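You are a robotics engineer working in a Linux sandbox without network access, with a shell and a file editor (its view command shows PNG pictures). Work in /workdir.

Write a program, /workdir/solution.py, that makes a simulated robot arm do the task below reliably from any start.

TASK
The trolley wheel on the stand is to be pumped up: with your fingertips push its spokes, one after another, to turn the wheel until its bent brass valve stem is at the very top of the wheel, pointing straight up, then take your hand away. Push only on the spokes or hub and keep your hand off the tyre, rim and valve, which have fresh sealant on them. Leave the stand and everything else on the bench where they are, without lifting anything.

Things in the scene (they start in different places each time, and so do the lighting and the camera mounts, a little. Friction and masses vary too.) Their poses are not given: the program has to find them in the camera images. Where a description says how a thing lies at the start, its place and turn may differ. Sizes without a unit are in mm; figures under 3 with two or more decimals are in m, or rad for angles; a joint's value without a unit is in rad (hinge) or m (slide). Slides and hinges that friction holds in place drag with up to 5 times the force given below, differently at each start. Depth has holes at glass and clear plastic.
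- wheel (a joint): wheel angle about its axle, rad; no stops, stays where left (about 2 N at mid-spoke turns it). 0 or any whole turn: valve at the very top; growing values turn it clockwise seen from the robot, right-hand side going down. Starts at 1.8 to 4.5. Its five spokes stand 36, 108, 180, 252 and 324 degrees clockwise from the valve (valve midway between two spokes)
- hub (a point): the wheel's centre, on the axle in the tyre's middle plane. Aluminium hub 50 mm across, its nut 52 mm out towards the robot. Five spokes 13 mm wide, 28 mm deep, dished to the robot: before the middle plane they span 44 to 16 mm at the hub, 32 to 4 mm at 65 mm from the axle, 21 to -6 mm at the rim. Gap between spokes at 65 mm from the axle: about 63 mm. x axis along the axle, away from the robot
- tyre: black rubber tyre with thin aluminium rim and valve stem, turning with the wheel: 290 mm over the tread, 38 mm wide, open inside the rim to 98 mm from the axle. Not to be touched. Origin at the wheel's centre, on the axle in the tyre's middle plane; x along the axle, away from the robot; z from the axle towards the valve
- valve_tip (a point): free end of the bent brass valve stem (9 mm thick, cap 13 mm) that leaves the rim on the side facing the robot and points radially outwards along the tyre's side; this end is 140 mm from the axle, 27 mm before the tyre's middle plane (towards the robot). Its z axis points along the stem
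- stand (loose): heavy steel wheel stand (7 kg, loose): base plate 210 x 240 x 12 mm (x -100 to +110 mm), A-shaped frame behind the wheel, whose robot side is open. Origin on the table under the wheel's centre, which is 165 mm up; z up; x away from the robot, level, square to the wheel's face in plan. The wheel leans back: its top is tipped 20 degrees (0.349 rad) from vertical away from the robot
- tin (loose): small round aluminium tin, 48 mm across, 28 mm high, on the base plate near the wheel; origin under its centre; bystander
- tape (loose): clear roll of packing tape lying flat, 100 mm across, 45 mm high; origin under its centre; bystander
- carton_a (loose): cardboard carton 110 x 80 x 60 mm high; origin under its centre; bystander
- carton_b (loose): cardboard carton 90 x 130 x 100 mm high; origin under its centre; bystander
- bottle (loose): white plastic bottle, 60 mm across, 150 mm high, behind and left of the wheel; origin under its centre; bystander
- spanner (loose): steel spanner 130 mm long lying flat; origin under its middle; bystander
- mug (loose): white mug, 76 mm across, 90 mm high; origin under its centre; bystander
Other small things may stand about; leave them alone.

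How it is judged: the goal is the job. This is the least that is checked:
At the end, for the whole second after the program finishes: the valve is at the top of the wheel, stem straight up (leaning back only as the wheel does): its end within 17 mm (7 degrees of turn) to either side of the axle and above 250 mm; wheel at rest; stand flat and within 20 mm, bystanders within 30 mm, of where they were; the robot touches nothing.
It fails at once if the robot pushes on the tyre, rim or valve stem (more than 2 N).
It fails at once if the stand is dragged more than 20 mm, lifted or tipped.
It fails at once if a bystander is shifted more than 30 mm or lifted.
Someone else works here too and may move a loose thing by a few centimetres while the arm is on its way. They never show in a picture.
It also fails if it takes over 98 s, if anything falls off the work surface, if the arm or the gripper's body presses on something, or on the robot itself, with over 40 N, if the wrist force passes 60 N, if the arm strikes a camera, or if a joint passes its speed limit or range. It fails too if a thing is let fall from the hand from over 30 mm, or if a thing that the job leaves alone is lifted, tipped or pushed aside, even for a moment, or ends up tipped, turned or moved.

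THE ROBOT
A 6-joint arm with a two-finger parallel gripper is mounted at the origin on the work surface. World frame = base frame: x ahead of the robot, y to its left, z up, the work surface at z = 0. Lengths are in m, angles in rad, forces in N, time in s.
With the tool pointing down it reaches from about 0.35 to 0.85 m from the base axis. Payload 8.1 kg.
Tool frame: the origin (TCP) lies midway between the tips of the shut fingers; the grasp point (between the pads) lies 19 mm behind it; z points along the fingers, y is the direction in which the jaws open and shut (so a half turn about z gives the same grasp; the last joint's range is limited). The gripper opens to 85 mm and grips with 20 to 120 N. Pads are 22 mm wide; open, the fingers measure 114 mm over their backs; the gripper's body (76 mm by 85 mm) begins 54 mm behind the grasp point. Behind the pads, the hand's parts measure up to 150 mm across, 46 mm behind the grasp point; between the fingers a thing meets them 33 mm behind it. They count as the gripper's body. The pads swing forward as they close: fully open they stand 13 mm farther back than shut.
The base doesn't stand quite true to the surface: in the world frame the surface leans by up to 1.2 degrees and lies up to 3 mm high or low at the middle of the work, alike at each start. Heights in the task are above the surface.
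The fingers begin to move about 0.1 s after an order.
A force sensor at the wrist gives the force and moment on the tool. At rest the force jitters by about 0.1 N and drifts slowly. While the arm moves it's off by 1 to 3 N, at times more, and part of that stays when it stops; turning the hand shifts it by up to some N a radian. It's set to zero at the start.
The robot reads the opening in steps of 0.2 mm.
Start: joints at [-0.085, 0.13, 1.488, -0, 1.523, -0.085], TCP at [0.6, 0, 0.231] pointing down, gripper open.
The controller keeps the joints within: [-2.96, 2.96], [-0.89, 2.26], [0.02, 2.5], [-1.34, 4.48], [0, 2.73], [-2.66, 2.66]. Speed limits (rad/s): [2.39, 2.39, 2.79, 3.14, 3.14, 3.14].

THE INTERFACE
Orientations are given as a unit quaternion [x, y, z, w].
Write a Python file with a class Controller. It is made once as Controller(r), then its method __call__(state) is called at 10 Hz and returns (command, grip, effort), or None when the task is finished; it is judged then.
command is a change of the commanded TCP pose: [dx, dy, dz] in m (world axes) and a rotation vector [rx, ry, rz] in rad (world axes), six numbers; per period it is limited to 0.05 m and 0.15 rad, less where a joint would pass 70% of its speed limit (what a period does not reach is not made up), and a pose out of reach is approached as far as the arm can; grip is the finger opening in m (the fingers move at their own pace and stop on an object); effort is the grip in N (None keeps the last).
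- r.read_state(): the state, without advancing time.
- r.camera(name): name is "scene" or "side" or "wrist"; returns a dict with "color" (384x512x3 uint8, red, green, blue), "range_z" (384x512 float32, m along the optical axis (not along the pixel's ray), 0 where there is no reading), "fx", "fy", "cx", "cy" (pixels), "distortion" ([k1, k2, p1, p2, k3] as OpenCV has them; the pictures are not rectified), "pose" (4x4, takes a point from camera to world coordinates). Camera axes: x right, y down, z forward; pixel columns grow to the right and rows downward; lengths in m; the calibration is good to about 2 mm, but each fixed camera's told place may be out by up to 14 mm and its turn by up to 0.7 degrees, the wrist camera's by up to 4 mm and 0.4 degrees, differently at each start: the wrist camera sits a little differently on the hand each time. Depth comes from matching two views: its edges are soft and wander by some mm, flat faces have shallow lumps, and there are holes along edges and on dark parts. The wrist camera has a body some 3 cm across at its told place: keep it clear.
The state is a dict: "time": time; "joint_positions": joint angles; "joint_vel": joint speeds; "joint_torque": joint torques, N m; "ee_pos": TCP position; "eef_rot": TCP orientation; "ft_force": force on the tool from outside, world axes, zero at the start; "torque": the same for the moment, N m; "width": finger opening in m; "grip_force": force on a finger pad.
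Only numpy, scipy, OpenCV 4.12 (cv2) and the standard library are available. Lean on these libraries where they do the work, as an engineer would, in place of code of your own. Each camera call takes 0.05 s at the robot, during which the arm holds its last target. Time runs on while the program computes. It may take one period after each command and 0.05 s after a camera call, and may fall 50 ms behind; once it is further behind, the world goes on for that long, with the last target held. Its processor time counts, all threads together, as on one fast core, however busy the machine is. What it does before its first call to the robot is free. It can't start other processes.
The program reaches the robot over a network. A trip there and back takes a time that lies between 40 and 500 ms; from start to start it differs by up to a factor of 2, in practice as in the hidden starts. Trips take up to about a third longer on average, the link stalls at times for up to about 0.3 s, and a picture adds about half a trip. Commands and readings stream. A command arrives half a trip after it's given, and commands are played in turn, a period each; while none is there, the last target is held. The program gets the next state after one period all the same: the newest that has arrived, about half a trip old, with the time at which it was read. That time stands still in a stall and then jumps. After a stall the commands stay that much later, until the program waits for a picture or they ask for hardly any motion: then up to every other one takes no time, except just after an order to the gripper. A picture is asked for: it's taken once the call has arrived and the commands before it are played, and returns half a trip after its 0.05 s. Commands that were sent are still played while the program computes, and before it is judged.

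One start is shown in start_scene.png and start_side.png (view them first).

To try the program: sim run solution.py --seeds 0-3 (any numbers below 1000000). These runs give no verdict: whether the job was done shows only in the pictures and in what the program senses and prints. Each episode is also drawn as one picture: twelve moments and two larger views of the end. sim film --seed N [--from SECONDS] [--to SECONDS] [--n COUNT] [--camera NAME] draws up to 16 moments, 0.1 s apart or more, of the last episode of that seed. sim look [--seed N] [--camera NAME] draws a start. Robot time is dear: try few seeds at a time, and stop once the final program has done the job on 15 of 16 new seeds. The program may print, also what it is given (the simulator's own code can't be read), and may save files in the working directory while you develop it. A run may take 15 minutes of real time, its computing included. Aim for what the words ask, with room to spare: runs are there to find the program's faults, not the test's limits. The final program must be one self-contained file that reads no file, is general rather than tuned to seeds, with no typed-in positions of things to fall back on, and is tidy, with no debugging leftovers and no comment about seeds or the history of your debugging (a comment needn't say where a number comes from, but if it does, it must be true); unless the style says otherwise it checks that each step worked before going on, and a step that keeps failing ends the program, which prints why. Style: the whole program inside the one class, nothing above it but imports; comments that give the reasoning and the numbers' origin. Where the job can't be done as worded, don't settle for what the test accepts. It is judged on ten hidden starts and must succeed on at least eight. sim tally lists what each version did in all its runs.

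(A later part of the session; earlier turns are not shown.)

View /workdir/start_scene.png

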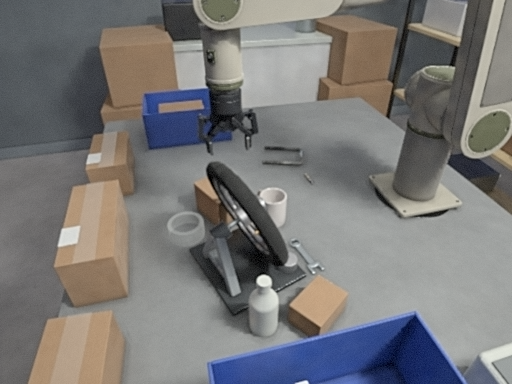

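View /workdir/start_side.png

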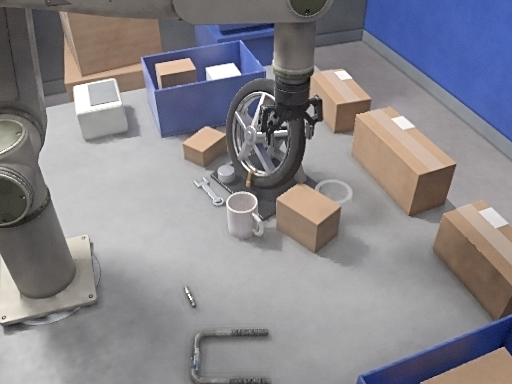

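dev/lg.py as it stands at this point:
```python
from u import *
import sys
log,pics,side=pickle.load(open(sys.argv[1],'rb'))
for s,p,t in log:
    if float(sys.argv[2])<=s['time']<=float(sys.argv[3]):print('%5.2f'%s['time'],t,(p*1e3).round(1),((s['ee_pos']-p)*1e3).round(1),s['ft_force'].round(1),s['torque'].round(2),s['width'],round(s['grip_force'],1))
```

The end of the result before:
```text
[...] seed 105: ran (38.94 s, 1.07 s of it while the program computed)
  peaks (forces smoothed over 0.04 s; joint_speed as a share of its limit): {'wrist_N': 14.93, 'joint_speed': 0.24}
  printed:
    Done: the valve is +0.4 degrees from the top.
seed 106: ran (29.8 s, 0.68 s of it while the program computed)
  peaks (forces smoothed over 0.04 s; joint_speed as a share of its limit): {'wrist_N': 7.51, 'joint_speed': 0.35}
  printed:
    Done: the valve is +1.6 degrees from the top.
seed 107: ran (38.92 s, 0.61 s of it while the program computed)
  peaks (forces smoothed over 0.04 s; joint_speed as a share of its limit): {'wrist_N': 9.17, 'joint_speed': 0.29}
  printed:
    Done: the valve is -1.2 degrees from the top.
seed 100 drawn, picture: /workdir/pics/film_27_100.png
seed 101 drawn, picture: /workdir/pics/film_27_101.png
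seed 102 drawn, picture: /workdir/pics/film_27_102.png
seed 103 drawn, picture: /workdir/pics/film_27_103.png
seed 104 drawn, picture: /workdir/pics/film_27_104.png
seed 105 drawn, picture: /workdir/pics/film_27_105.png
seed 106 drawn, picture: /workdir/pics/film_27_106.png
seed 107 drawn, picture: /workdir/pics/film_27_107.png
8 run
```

```bash
cd /workdir; sim run solution.py --seeds 108-115 | grep -v drawn; python3 - <<'E'
import cv2,glob,numpy as np
fs=sorted(glob.glob('pics/film_*_1[01][0-9].png'),key=lambda f:f[-7:]);print(len(fs))
im=[cv2.resize(cv2.imread(f)[675:],None,fx=.55,fy=.55,interpolation=cv2.INTER_AREA) for f in fs]
for k,n in((0,'a'),(8,'b')):cv2.imwrite(f'pics/{n}.png',np.vstack([np.hstack(im[i:i+2]) for i in range(k,k+8,2)]))
E
sim tally
```

View /workdir/pics/a.png

View /workdir/pics/b.png

```text
seed 108: ran (30.51 s, 0.51 s of it while the program computed)
  peaks (forces smoothed over 0.04 s; joint_speed as a share of its limit): {'wrist_N': 14.32, 'joint_speed': 0.3}
  printed:
    Done: the valve is +0.7 degrees from the top.
seed 109: ran (38.87 s, 0.68 s of it while the program computed)
  peaks (forces smoothed over 0.04 s; joint_speed as a share of its limit): {'wrist_N': 11.86, 'joint_speed': 0.24}
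  printed:
    Done: the valve is +0.2 degrees from the top.
seed 110: ran (49.03 s, 0.83 s of it while the program computed)
  peaks (forces smoothed over 0.04 s; joint_speed as a share of its limit): {'wrist_N': 39.03, 'joint_speed': 0.33}
  printed:
    Trying again: the fingers are blocked.
    Done: the valve is -1.4 degrees from the top.
seed 111: ran (32.97 s, 0.62 s of it while the program computed)
  peaks (forces smoothed over 0.04 s; joint_speed as a share of its limit): {'wrist_N': 13.25, 'joint_speed': 0.37}
  printed:
    Done: the valve is -0.5 degrees from the top.
seed 112: ran (38.52 s, 0.61 s of it while the program computed)
  peaks (forces smoothed over 0.04 s; joint_speed as a share of its limit): {'wrist_N': 10.18, 'joint_speed': 0.3}
  printed:
    Done: the valve is +0.0 degrees from the top.
seed 113: ran (39.17 s, 1.11 s of it while the program computed)
  peaks (forces smoothed over 0.04 s; joint_speed as a share of its limit): {'wrist_N': 10.35, 'joint_speed': 0.32}
  printed:
    Done: the valve is -1.2 degrees from the top.
seed 114: ran (39.46 s, 0.51 s of it while the program computed)
  peaks (forces smoothed over 0.04 s; joint_speed as a share of its limit): {'wrist_N': 8.7, 'joint_speed': 0.43}
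  printed:
    Done: the valve is +0.1 degrees from the top.
seed 115: ran (31.23 s, 0.57 s of it while the program computed)
  peaks (forces smoothed over 0.04 s; joint_speed as a share of its limit): {'wrist_N': 13.67, 'joint_speed': 0.23}
  printed:
    Done: the valve is +1.4 degrees from the top.
8 run
16
version 1, dev/cap.py: 6 runs, on seeds 0-5; peak wrist force 4 N, highest fall 0 mm, largest shift of a thing to be left alone 0 mm
version 2, dev/ex.py: 1 runs, on seeds 1; peak wrist force 12 N, highest fall 0 mm, largest shift of a thing to be left alone 0 mm
version 3, dbg.py: 4 runs, on seeds 0-3; peak wrist force 12 N, highest fall 0 mm, largest shift of a thing to be left alone 0 mm
version 4, dbg.py: 8 runs, on seeds 4-11; peak wrist force 14 N, highest fall 0 mm, largest shift of a thing to be left alone 0 mm
version 5, solution.py as it stands: 16 runs, on seeds 100-115; peak wrist force 39 N, highest fall 4 mm, largest shift of a thing to be left alone 26 mm
```

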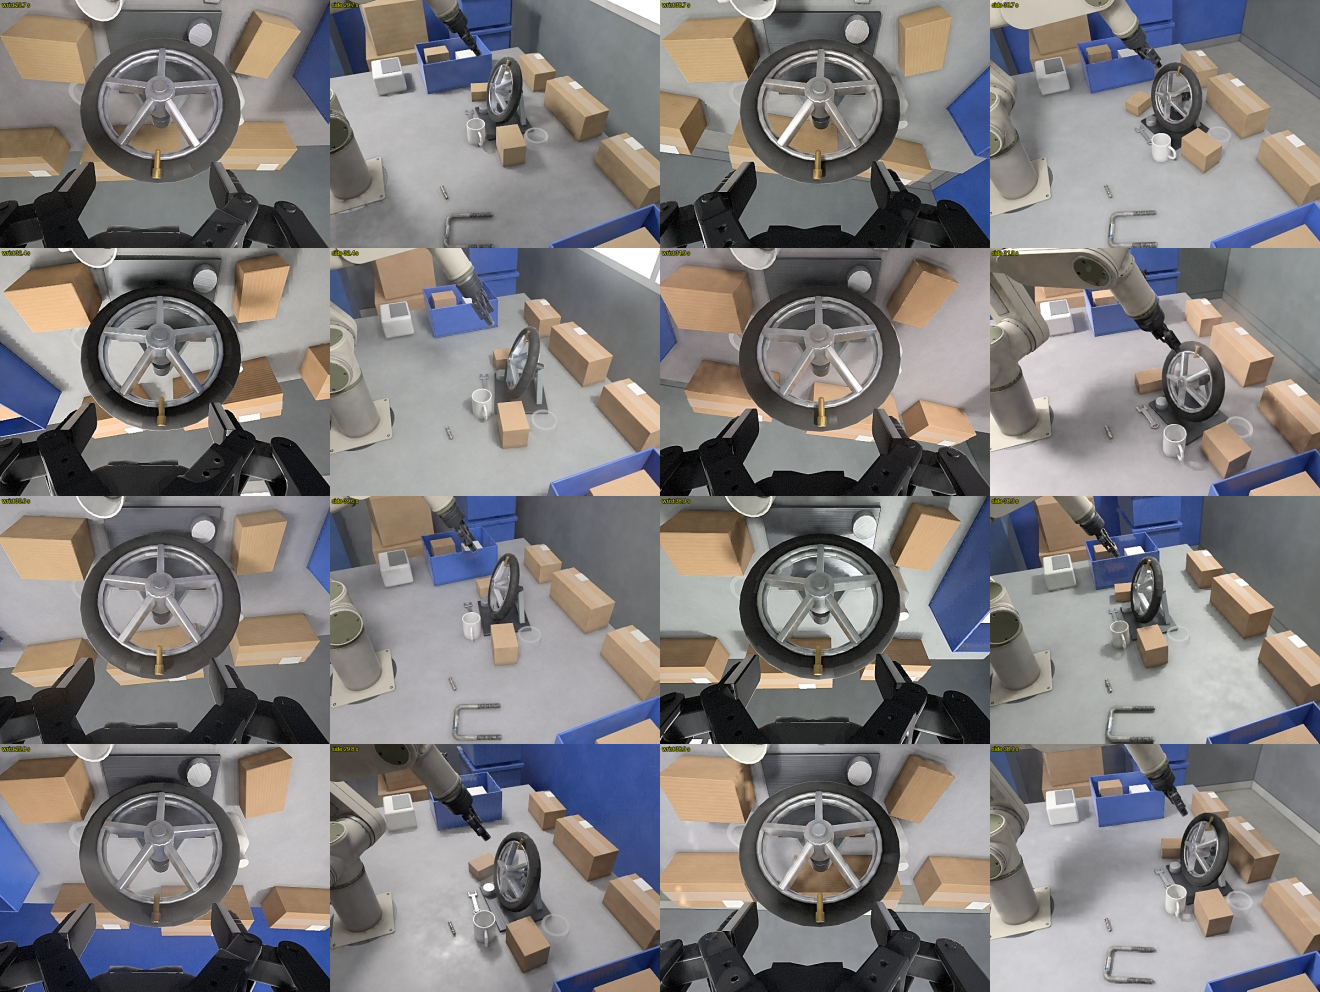

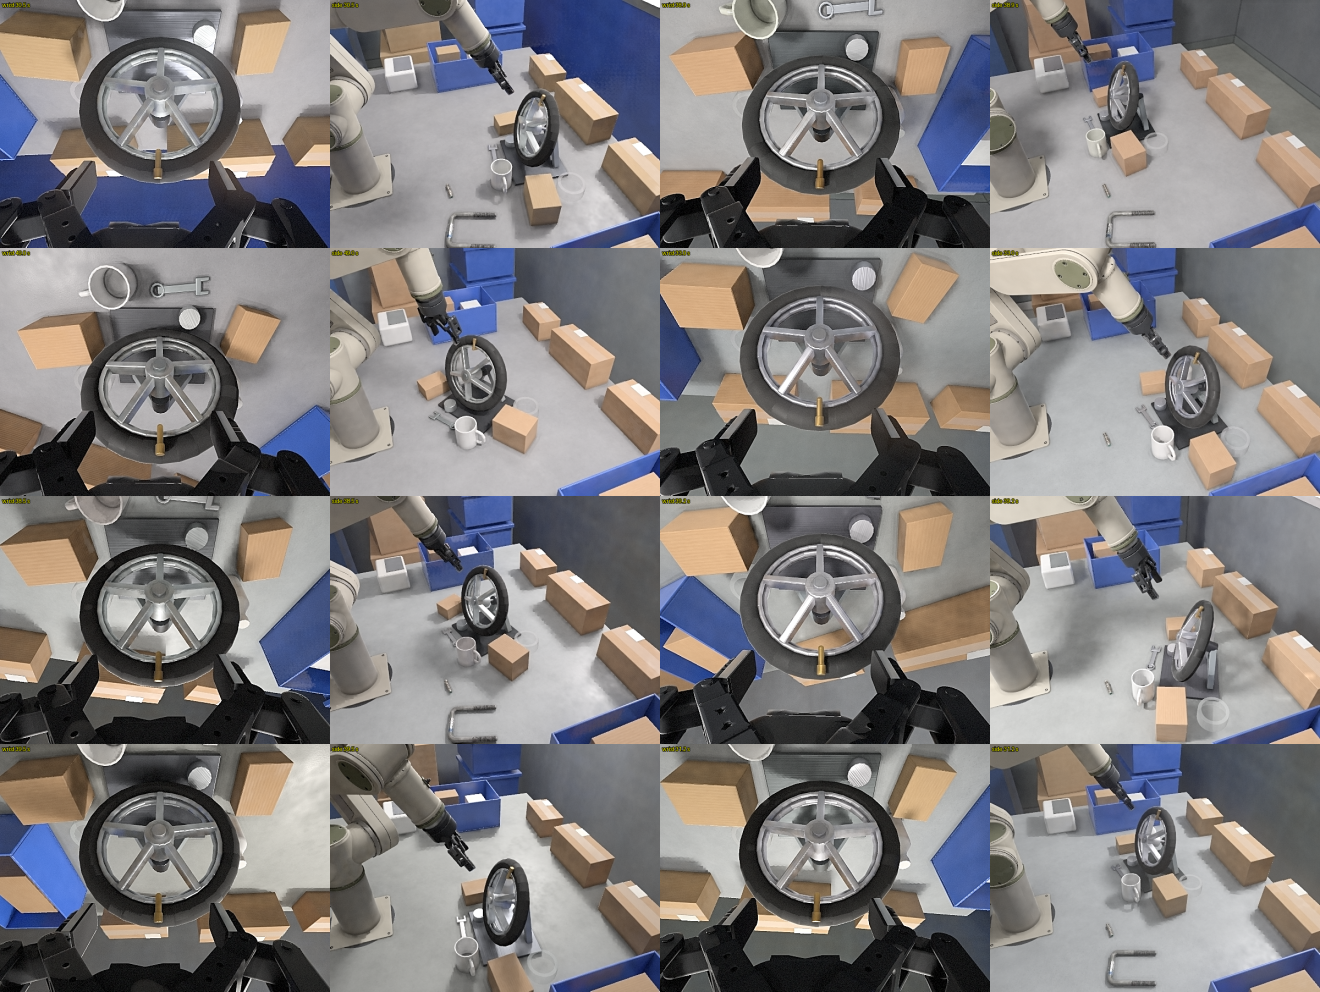

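```bash
cd /workdir; cat solution.py dev/tail.py > dbg.py; sim run dbg.py --seeds 110; ls -t data | head -1
```

```text
seed 110: ran (43.67 s, 0.47 s of it while the program computed)
  peaks (forces smoothed over 0.04 s; joint_speed as a share of its limit): {'wrist_N': 39.03, 'joint_speed': 0.33}
  printed:
    tq0 [ -0.41 -56.34 -50.29]
      0.0 find  [449.2 -19.8 171.1] [30.6 20.9  0. ] ov 0.0
      7.0 meas True [449.4 -18.3 170.3] [ 30.7  20.7 -20. ] ov 0.0
      7.0 valve True [449.4 -18.3 170.3] [ 30.7  20.7 124. ] ov 0.0
      9.8 meas True [449.2 -18.3 170.9] [ 30.6  20.8 123.9] ov 0.0
          stroke False [-21. -92.] F p90 9.8 max 39.7
    Trying again: the fingers are blocked.
     18.8 meas True [449.3 -18.3 170.3] [30.6 20.8 91.4] ov 0.0
     18.8 valve True [449.3 -18.3 170.3] [30.6 20.8 91.4] ov 0.0
     21.9 meas True [449.5 -18.1 170.9] [30.6 20.7 91.7] ov 0.0
          stroke True [-65. -92.] F p90 9.0 max 10.6
     27.8 meas True [449.7 -17.9 171. ] [30.6 20.7 81.3] ov 0.0
     29.7 meas True [449.5 -18.3 171. ] [30.6 20.7 81.5] ov -9.3
          stroke True [  12. -101.] F p90 11.3 max 20.9
     38.4 meas True [449.7 -17.9 171.2] [30.6 20.6  1.9] ov -9.3
     41.5 meas True [449.4 -18.2 170.4] [30.7 20.7  1.7] ov -11.2
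     41.5 valve True [449.4 -18.2 170.4] [30.7 20.7  1.7] ov -11.2
    Done: the valve is +1.7 degrees from the top.
    /workdir/data/run_1799222373735.pkl
seed 110 drawn, picture: /workdir/pics/film_36_110.png
1 run
run_1799222373735.pkl
```

```bash
cd /workdir; python3 dev/lg.py data/run_1799222373735.pkl 11 16.5; echo; python3 dev/lg.py data/run_1799222373735.pkl 35 37.5; sim film --seed 110 --from 12.5 --to 15.5 --n 12 --camera side; sim film --seed 110 --from 12.5 --to 15.5 --n 12 --camera scene; sim tally | tail -1
```

```text
11.00 stroke [408.3 -18.2 242.2] [-5.1 -3.6  3.6] [-0.7  1.8  0. ] [-0.14  0.13 -0.05] 0.0 0.0
11.09 stroke [411.1 -16.5 240.9] [-7.3 -4.9  4.4] [-0.7  1.9  0.5] [-0.13  0.14 -0.06] 0.0 0.0
11.17 stroke [414.4 -14.6 239.5] [-9.7 -6.3  5.4] [-0.7  1.6  0.6] [-0.15  0.15 -0.06] 0.0 0.0
11.22 stroke [418.  -12.5 237.9] [-12.3  -7.7   6.4] [-0.3  1.8  0.2] [-0.13  0.15 -0.06] 0.0 0.0
11.38 stroke [421.8 -10.2 236.2] [-12.3  -7.7   6.4] [-1.1  2.3 -0. ] [-0.14  0.15 -0.05] 0.0 0.0
11.38 stroke [425.7  -7.9 234.5] [-16.2 -10.    8.1] [-1.1  2.3 -0. ] [-0.14  0.15 -0.05] 0.0 0.0
11.57 stroke [429.4  -5.7 232.8] [-14.4  -8.8   7.1] [-0.3  1.9 -1. ] [-0.14  0.15 -0.06] 0.0 0.0
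11.67 stroke [433.   -3.6 231.2] [-17.1 -10.5   8.5] [-0.7  1.2  0.3] [-0.15  0.16 -0.05] 0.0 0.0
11.79 stroke [436.3  -1.6 229.8] [-15.2  -9.5   7.9] [0.1 1.7 0.2] [-0.16  0.17 -0.07] 0.0 0.0
11.90 stroke [439.2   0.1 228.5] [-14.   -8.7   7.1] [-0.9  2.   0.1] [-0.14  0.16 -0.05] 0.0 0.0
11.98 stroke [441.5   1.5 227.5] [-13.1  -8.1   6.7] [-1.   1.7  0.2] [-0.15  0.17 -0.05] 0.0 0.0
12.05 stroke [443.2   2.5 226.7] [-12.4  -7.7   6.3] [-0.7  1.9  0.7] [-0.14  0.17 -0.05] 0.0 0.0
12.20 stroke [444.3   3.1 226.3] [-8.4 -5.3  4.6] [-1.3  2.6  0.8] [-0.17  0.17 -0.06] 0.0 0.0
12.28 stroke [444.6   3.3 226.1] [-6.2 -4.   3.7] [-0.4  1.5  0.4] [-0.15  0.17 -0.07] 0.0 0.0
12.38 stroke [444.5   3.5 226. ] [-3.8 -2.8  2.7] [-0.3  2.1  0.1] [-0.16  0.17 -0.06] 0.0 0.0
12.50 stroke [444.    4.1 225.7] [-0.9 -2.   1.9] [-0.8  1.9  0.5] [-0.15  0.18 -0.06] 0.0 0.0
12.57 stroke [443.3   5.  225.2] [ 0.8 -2.4  2. ] [-0.5  1.9  0.4] [-0.15  0.19 -0.06] 0.0 0.0
12.64 stroke [442.2   6.3 224.6] [ 2.4 -3.3  2.4] [-0.5  2.3 -0.1] [-0.14  0.19 -0.06] 0.0 0.0
12.78 stroke [440.9   7.8 223.6] [ 3.8 -4.7  3.3] [-0.5  1.7  0.2] [-0.15  0.19 -0.05] 0.0 0.0
12.82 stroke [439.3   9.6 222.4] [ 5.3 -6.4  4.5] [-0.5  1.7  0.3] [-0.14  0.18 -0.04] 0.0 0.0
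12.97 stroke [437.5  11.5 221. ] [ 6.3 -7.4  5.6] [-0.4  1.9  0.3] [-0.15  0.19 -0.06] 0.0 0.0
13.08 stroke [435.5  13.6 219.1] [ 7.3 -8.2  6.7] [-0.4  1.7  0.7] [-0.16  0.19 -0.06] 0.0 0.0
13.15 stroke [433.3  15.7 217. ] [ 8.7 -9.4  8.3] [-0.5  1.5  0.6] [-0.16  0.18 -0.05] 0.0 0.0
13.27 stroke [431.   17.7 214.5] [ 9.3 -9.4  9.5] [-0.9  1.8  0.7] [-0.16  0.2  -0.05] 0.0 0.0
13.40 stroke [428.6  19.6 211.8] [ 9.3 -8.8 10.4] [-0.5  1.6 -0.2] [-0.15  0.2  -0.06] 0.0 0.0
13.47 stroke [426.2  21.4 208.7] [10.2 -9.  12.2] [-0.4  2.   0.5] [-0.15  0.19 -0.05] 0.0 0.0
13.60 stroke [423.9  22.9 205.4] [ 9.9 -7.9 12.8] [-0.8  2.1 -0.1] [-0.16  0.19 -0.05] 0.0 0.0
13.68 stroke [421.6  24.2 202. ] [10.3 -7.6 14.2] [-1.1  1.8  0.1] [-0.16  0.21 -0.05] 0.0 0.0
13.79 stroke [419.5  25.2 198.4] [10.4 -6.9 15.5] [ 4.5 -4.1  5.9] [-0.84 -0.93 -0.6 ] -0.0 4.4
13.86 stroke [417.5  25.9 194.9] [11.6 -6.9 18.1] [ 4.2 -4.4  4.3] [-0.99 -0.82 -0.62] -0.0 3.8
13.99 stroke [415.7  26.3 191.4] [10.6 -5.5 17.8] [ 5.1 -4.6  3. ] [-1.04 -0.86 -0.63] -0.0 3.3
14.09 stroke [414.1  26.5 188.1] [10.2 -4.4 18. ] [ 7.5 -6.5  6.4] [-1.26 -1.51 -0.84] -0.0 5.6
14.13 stroke [412.7  26.5 185. ] [11.1 -4.1 20.2] [ 8.6 -8.4 10.6] [-1.36 -1.97 -0.99] -0.0 8.0
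14.26 stroke [411.6  26.3 182.1] [11.9 -3.7 21.9] [  9.  -10.4  23.3] [-1.24 -2.61 -1.05] -0.0 13.3
14.39 stroke [411.6  26.3 182.1] [11.6 -3.5 20.9] [  5.8 -10.7  36.9] [-0.84 -2.95 -0.99] -0.0 18.4
14.50 stroke [411.6  26.3 182.1] [ 9.4 -2.8 17.3] [ 2.7 -2.1 14. ] [-0.37 -0.97 -0.38] -0.0 6.3
14.58 stroke [411.6  26.3 182.1] [ 5.6 -1.8 10.6] [ 6.5 -2.7  6.1] [-0.67 -1.3  -0.56] -0.0 4.2
14.68 stroke [411.9  26.3 182.8] [ 3.  -1.5  5.1] [ 6.1 -2.1  5.1] [-0.58 -1.14 -0.49] -0.0 3.4
14.78 stroke [412.6  26.4 184.4] [ 0.9 -1.3  0.7] [ 5.  -1.4  4.7] [-0.54 -1.02 -0.42] -0.0 2.9
14.88 stroke [413.4  26.4 186.4] [-0.  -1.2 -1.4] [ 4.1 -1.1  4.3] [-0.49 -0.83 -0.38] -0.0 2.4
14.95 stroke [414.1  26.5 188. ] [-0.7 -1.2 -3. ] [ 3.5 -0.6  3.3] [-0.41 -0.6  -0.3 ] -0.0 1.8
15.08 stroke [414.4  26.5 188.6] [-1.5 -0.6 -3.3] [-0.9  1.8  0.3] [-0.15  0.14 -0.06] -0.0 0.0
15.17 stroke [413.5  26.  189. ] [-0.8  0.4 -3.2] [-0.7  2.1  0.1] [-0.14  0.17 -0.05] 0.0 0.0
15.28 stroke [411.   24.5 190.1] [ 2.4  1.9 -2.4] [-0.8  2.1  0.2] [-0.15  0.17 -0.06] 0.0 0.0
15.38 stroke [407.1  22.2 191.8] [ 7.   4.1 -2.8] [-0.6  1.8  0.4] [-0.15  0.16 -0.06] 0.0 0.0
15.46 stroke [402.1  19.3 194. ] [12.   6.9 -4.6] [-0.5  1.9  0.7] [-0.14  0.16 -0.06] 0.0 0.0
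15.59 stroke [396.4  15.9 196.6] [15.3  8.9 -6.3] [-0.8  2.   0.6] [-0.15  0.16 -0.04] 0.0 0.0
15.69 stroke [390.5  12.3 199.2] [17.7 10.3 -7.4] [-0.9  1.6  0.5] [-0.14  0.15 -0.05] 0.0 0.0
15.78 stroke [384.8   9.  201.7] [19.6 11.3 -8. ] [-1.3  2.1  0. ] [-0.15  0.15 -0.06] 0.0 0.0
15.89 stroke [379.8   6.  203.9] [18.3 10.4 -7.1] [-0.8  2.5 -0.3] [-0.13  0.13 -0.07] 0.0 0.0
15.99 stroke [375.9   3.7 205.6] [16.3  9.2 -6.1] [-0.9  1.8  0.1] [-0.14  0.12 -0.04] 0.0 0.0
16.05 stroke [373.4   2.2 206.7] [15.3  8.6 -5.6] [-1.   1.5 -0.1] [-0.13  0.12 -0.06] 0.0 0.0
16.17 stroke [372.5   1.7 207.1] [ 9.8  5.3 -3.1] [-0.5  2.   0.7] [-0.13  0.11 -0.04] 0.0 0.0
16.26  [372.4   1.  208.8] [ 5.7  3.6 -2.9] [-0.7  1.2  0.4] [-0.13  0.11 -0.05] 0.0 0.0
16.37  [372.1  -1.3 213.8] [ 2.5  3.8 -6.4] [-0.7  2.1  0.2] [-0.13  0.1  -0.05] 0.0 0.0
16.44  [371.6  -5.  221.8] [  1.4   6.6 -13.8] [-0.6  1.6  0.9] [-0.12  0.08 -0.05] 0.0 0.0

35.03 stroke [411.5  26.2 181.1] [ 8.5 -1.9 16.5] [ 6.1 -4.4  3.3] [-0.99 -1.07 -0.63] -0.0 3.2
35.11 stroke [410.4  25.8 178.3] [ 8.3 -1.2 16.9] [ 5.4 -3.2  4.9] [-0.86 -1.09 -0.59] -0.0 3.3
35.11 stroke [409.5  25.4 175.7] [ 9.2 -0.7 19.5] [ 5.4 -3.2  4.9] [-0.86 -1.09 -0.59] -0.0 3.3
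35.37 stroke [408.8  24.9 173.4] [ 6.2  0.2 13.5] [ 6.  -2.8  5.5] [-0.72 -1.15 -0.53] -0.0 3.2
35.46 stroke [408.2  24.5 171.4] [ 6.3  0.8 14.6] [ 4.  -1.3  9.6] [-0.42 -1.07 -0.41] -0.0 4.6
35.52 stroke [407.8  23.9 169.7] [ 6.   1.3 14.5] [ 4.  -1.4  7. ] [-0.41 -0.88 -0.36] -0.0 3.5
35.65 stroke [407.4  23.5 168.2] [ 5.   1.5 12.3] [2.8 0.3 8.2] [-0.19 -0.76 -0.22] 0.0 3.8
35.76 stroke [407.1  23.1 167.1] [ 4.4  1.5 10.8] [1.8 0.7 8.4] [-0.09 -0.74 -0.17] 0.0 3.9
35.84 stroke [406.9  22.9 166.3] [4.  1.4 9.8] [1.6 1.1 8.3] [-0.03 -0.73 -0.15] 0.0 4.0
35.94 stroke [406.8  22.7 165.8] [3.5 1.1 8.2] [1.  1.6 9.4] [ 0.01 -0.69 -0.15] 0.0 4.0
36.07 stroke [406.8  22.7 165.7] [3.  0.7 6.6] [-3.   1.5 12.8] [ 0.12 -0.53 -0.12] -0.0 4.3
36.17 stroke [406.8  22.7 165.7] [2.6 0.3 5.6] [-5.8  2.1 15.4] [ 0.2  -0.41 -0.14] -0.0 4.6
36.23 stroke [406.8  22.7 165.7] [2.5 0.1 5.1] [-6.8  1.5 16.3] [ 0.19 -0.31 -0.19] -0.0 5.0
36.38 stroke [406.8  22.7 165.7] [ 2.2 -0.1  4.4] [-9.5  3.1 18.5] [ 0.44 -0.29 -0.08] -0.0 4.9
36.45 stroke [406.9  22.9 166.3] [ 2.  -0.4  3.5] [-10.8  -0.4  18.6] [ 0.22 -0.3  -0.25] -0.0 5.3
36.57 stroke [407.3  23.4 167.9] [ 1.5 -1.   1.7] [-9.2  2.2 17.8] [ 0.27 -0.24 -0.15] -0.0 3.7
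36.64 stroke [407.9  24.  170. ] [ 1.  -1.7 -0.3] [-9.4  2.  17.8] [ 0.28 -0.24 -0.15] -0.0 3.7
36.77 stroke [408.3  24.5 171.6] [ 0.5 -2.2 -1.9] [-7.6  0.8 14.1] [ 0.08 -0.2  -0.23] -0.0 3.3
36.86 stroke [408.4  24.7 172.2] [ 0.3 -2.2 -2.3] [-5.4  0.6  8.8] [-0.09 -0.09 -0.2 ] -0.0 1.7
36.92 stroke [407.6  24.2 172.6] [ 0.9 -1.4 -2.4] [-4.6 -0.4  3.9] [-0.38  0.3  -0.2 ] 0.0 0.2
37.08 stroke [405.1  22.7 173.7] [ 3.1  1.3 -2.4] [-2.3  1.4  0.9] [-0.22  0.29 -0.09] -0.0 0.0
37.14 stroke [401.2  20.4 175.4] [ 7.2  4.1 -3.3] [-1.5  2.2  1.5] [-0.14  0.22 -0.06] -0.0 0.0
37.20 stroke [396.2  17.4 177.6] [12.3  7.2 -5.3] [-1.8  1.2  0.6] [-0.2   0.24 -0.07] -0.0 0.0
37.38 stroke [390.5  14.1 180.1] [15.9  9.5 -7.2] [-0.7  2.4  0.1] [-0.14  0.16 -0.07] 0.0 0.0
37.47 stroke [384.5  10.5 182.7] [18.9 11.2 -8.5] [-0.7  2.8 -0.2] [-0.14  0.13 -0.07] 0.0 0.0
picture: /workdir/pics/part_0_110.png
picture: /workdir/pics/part_1_110.png
version 6, dbg.py: 1 runs, on seeds 110; peak wrist force 39 N, highest fall 4 mm, largest shift of a thing to be left alone 26 mm
```

View /workdir/pics/part_0_110.png

```bash
cd /workdir; python3 - <<'E'
import pickle,cv2,numpy as np
log,pics,_=pickle.load(open('data/run_1799222373735.pkl','rb'))
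im=[p[0]['color'][...,::-1] for p in pics];print(len(im))
cv2.imwrite('pics/a.png',np.vstack([np.hstack([im[0],im[2],im[-1]]),np.hstack([im[1],im[4],im[6]])]))
E
```

View /workdir/pics/a.png

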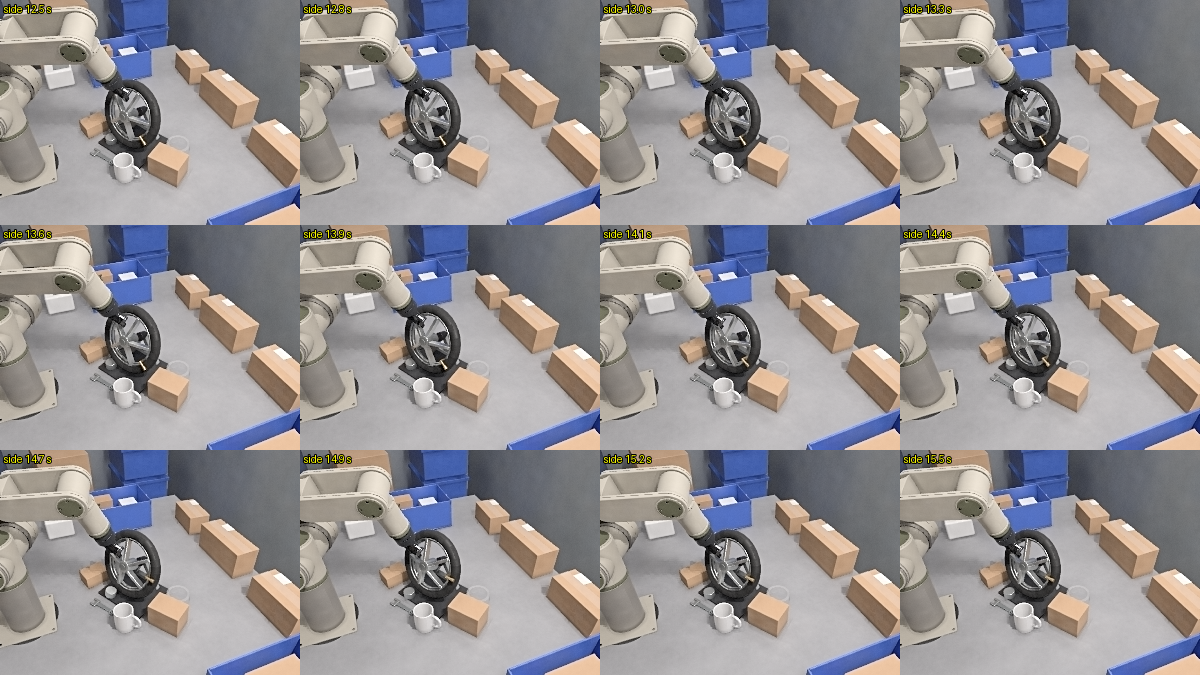

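```text
8
```

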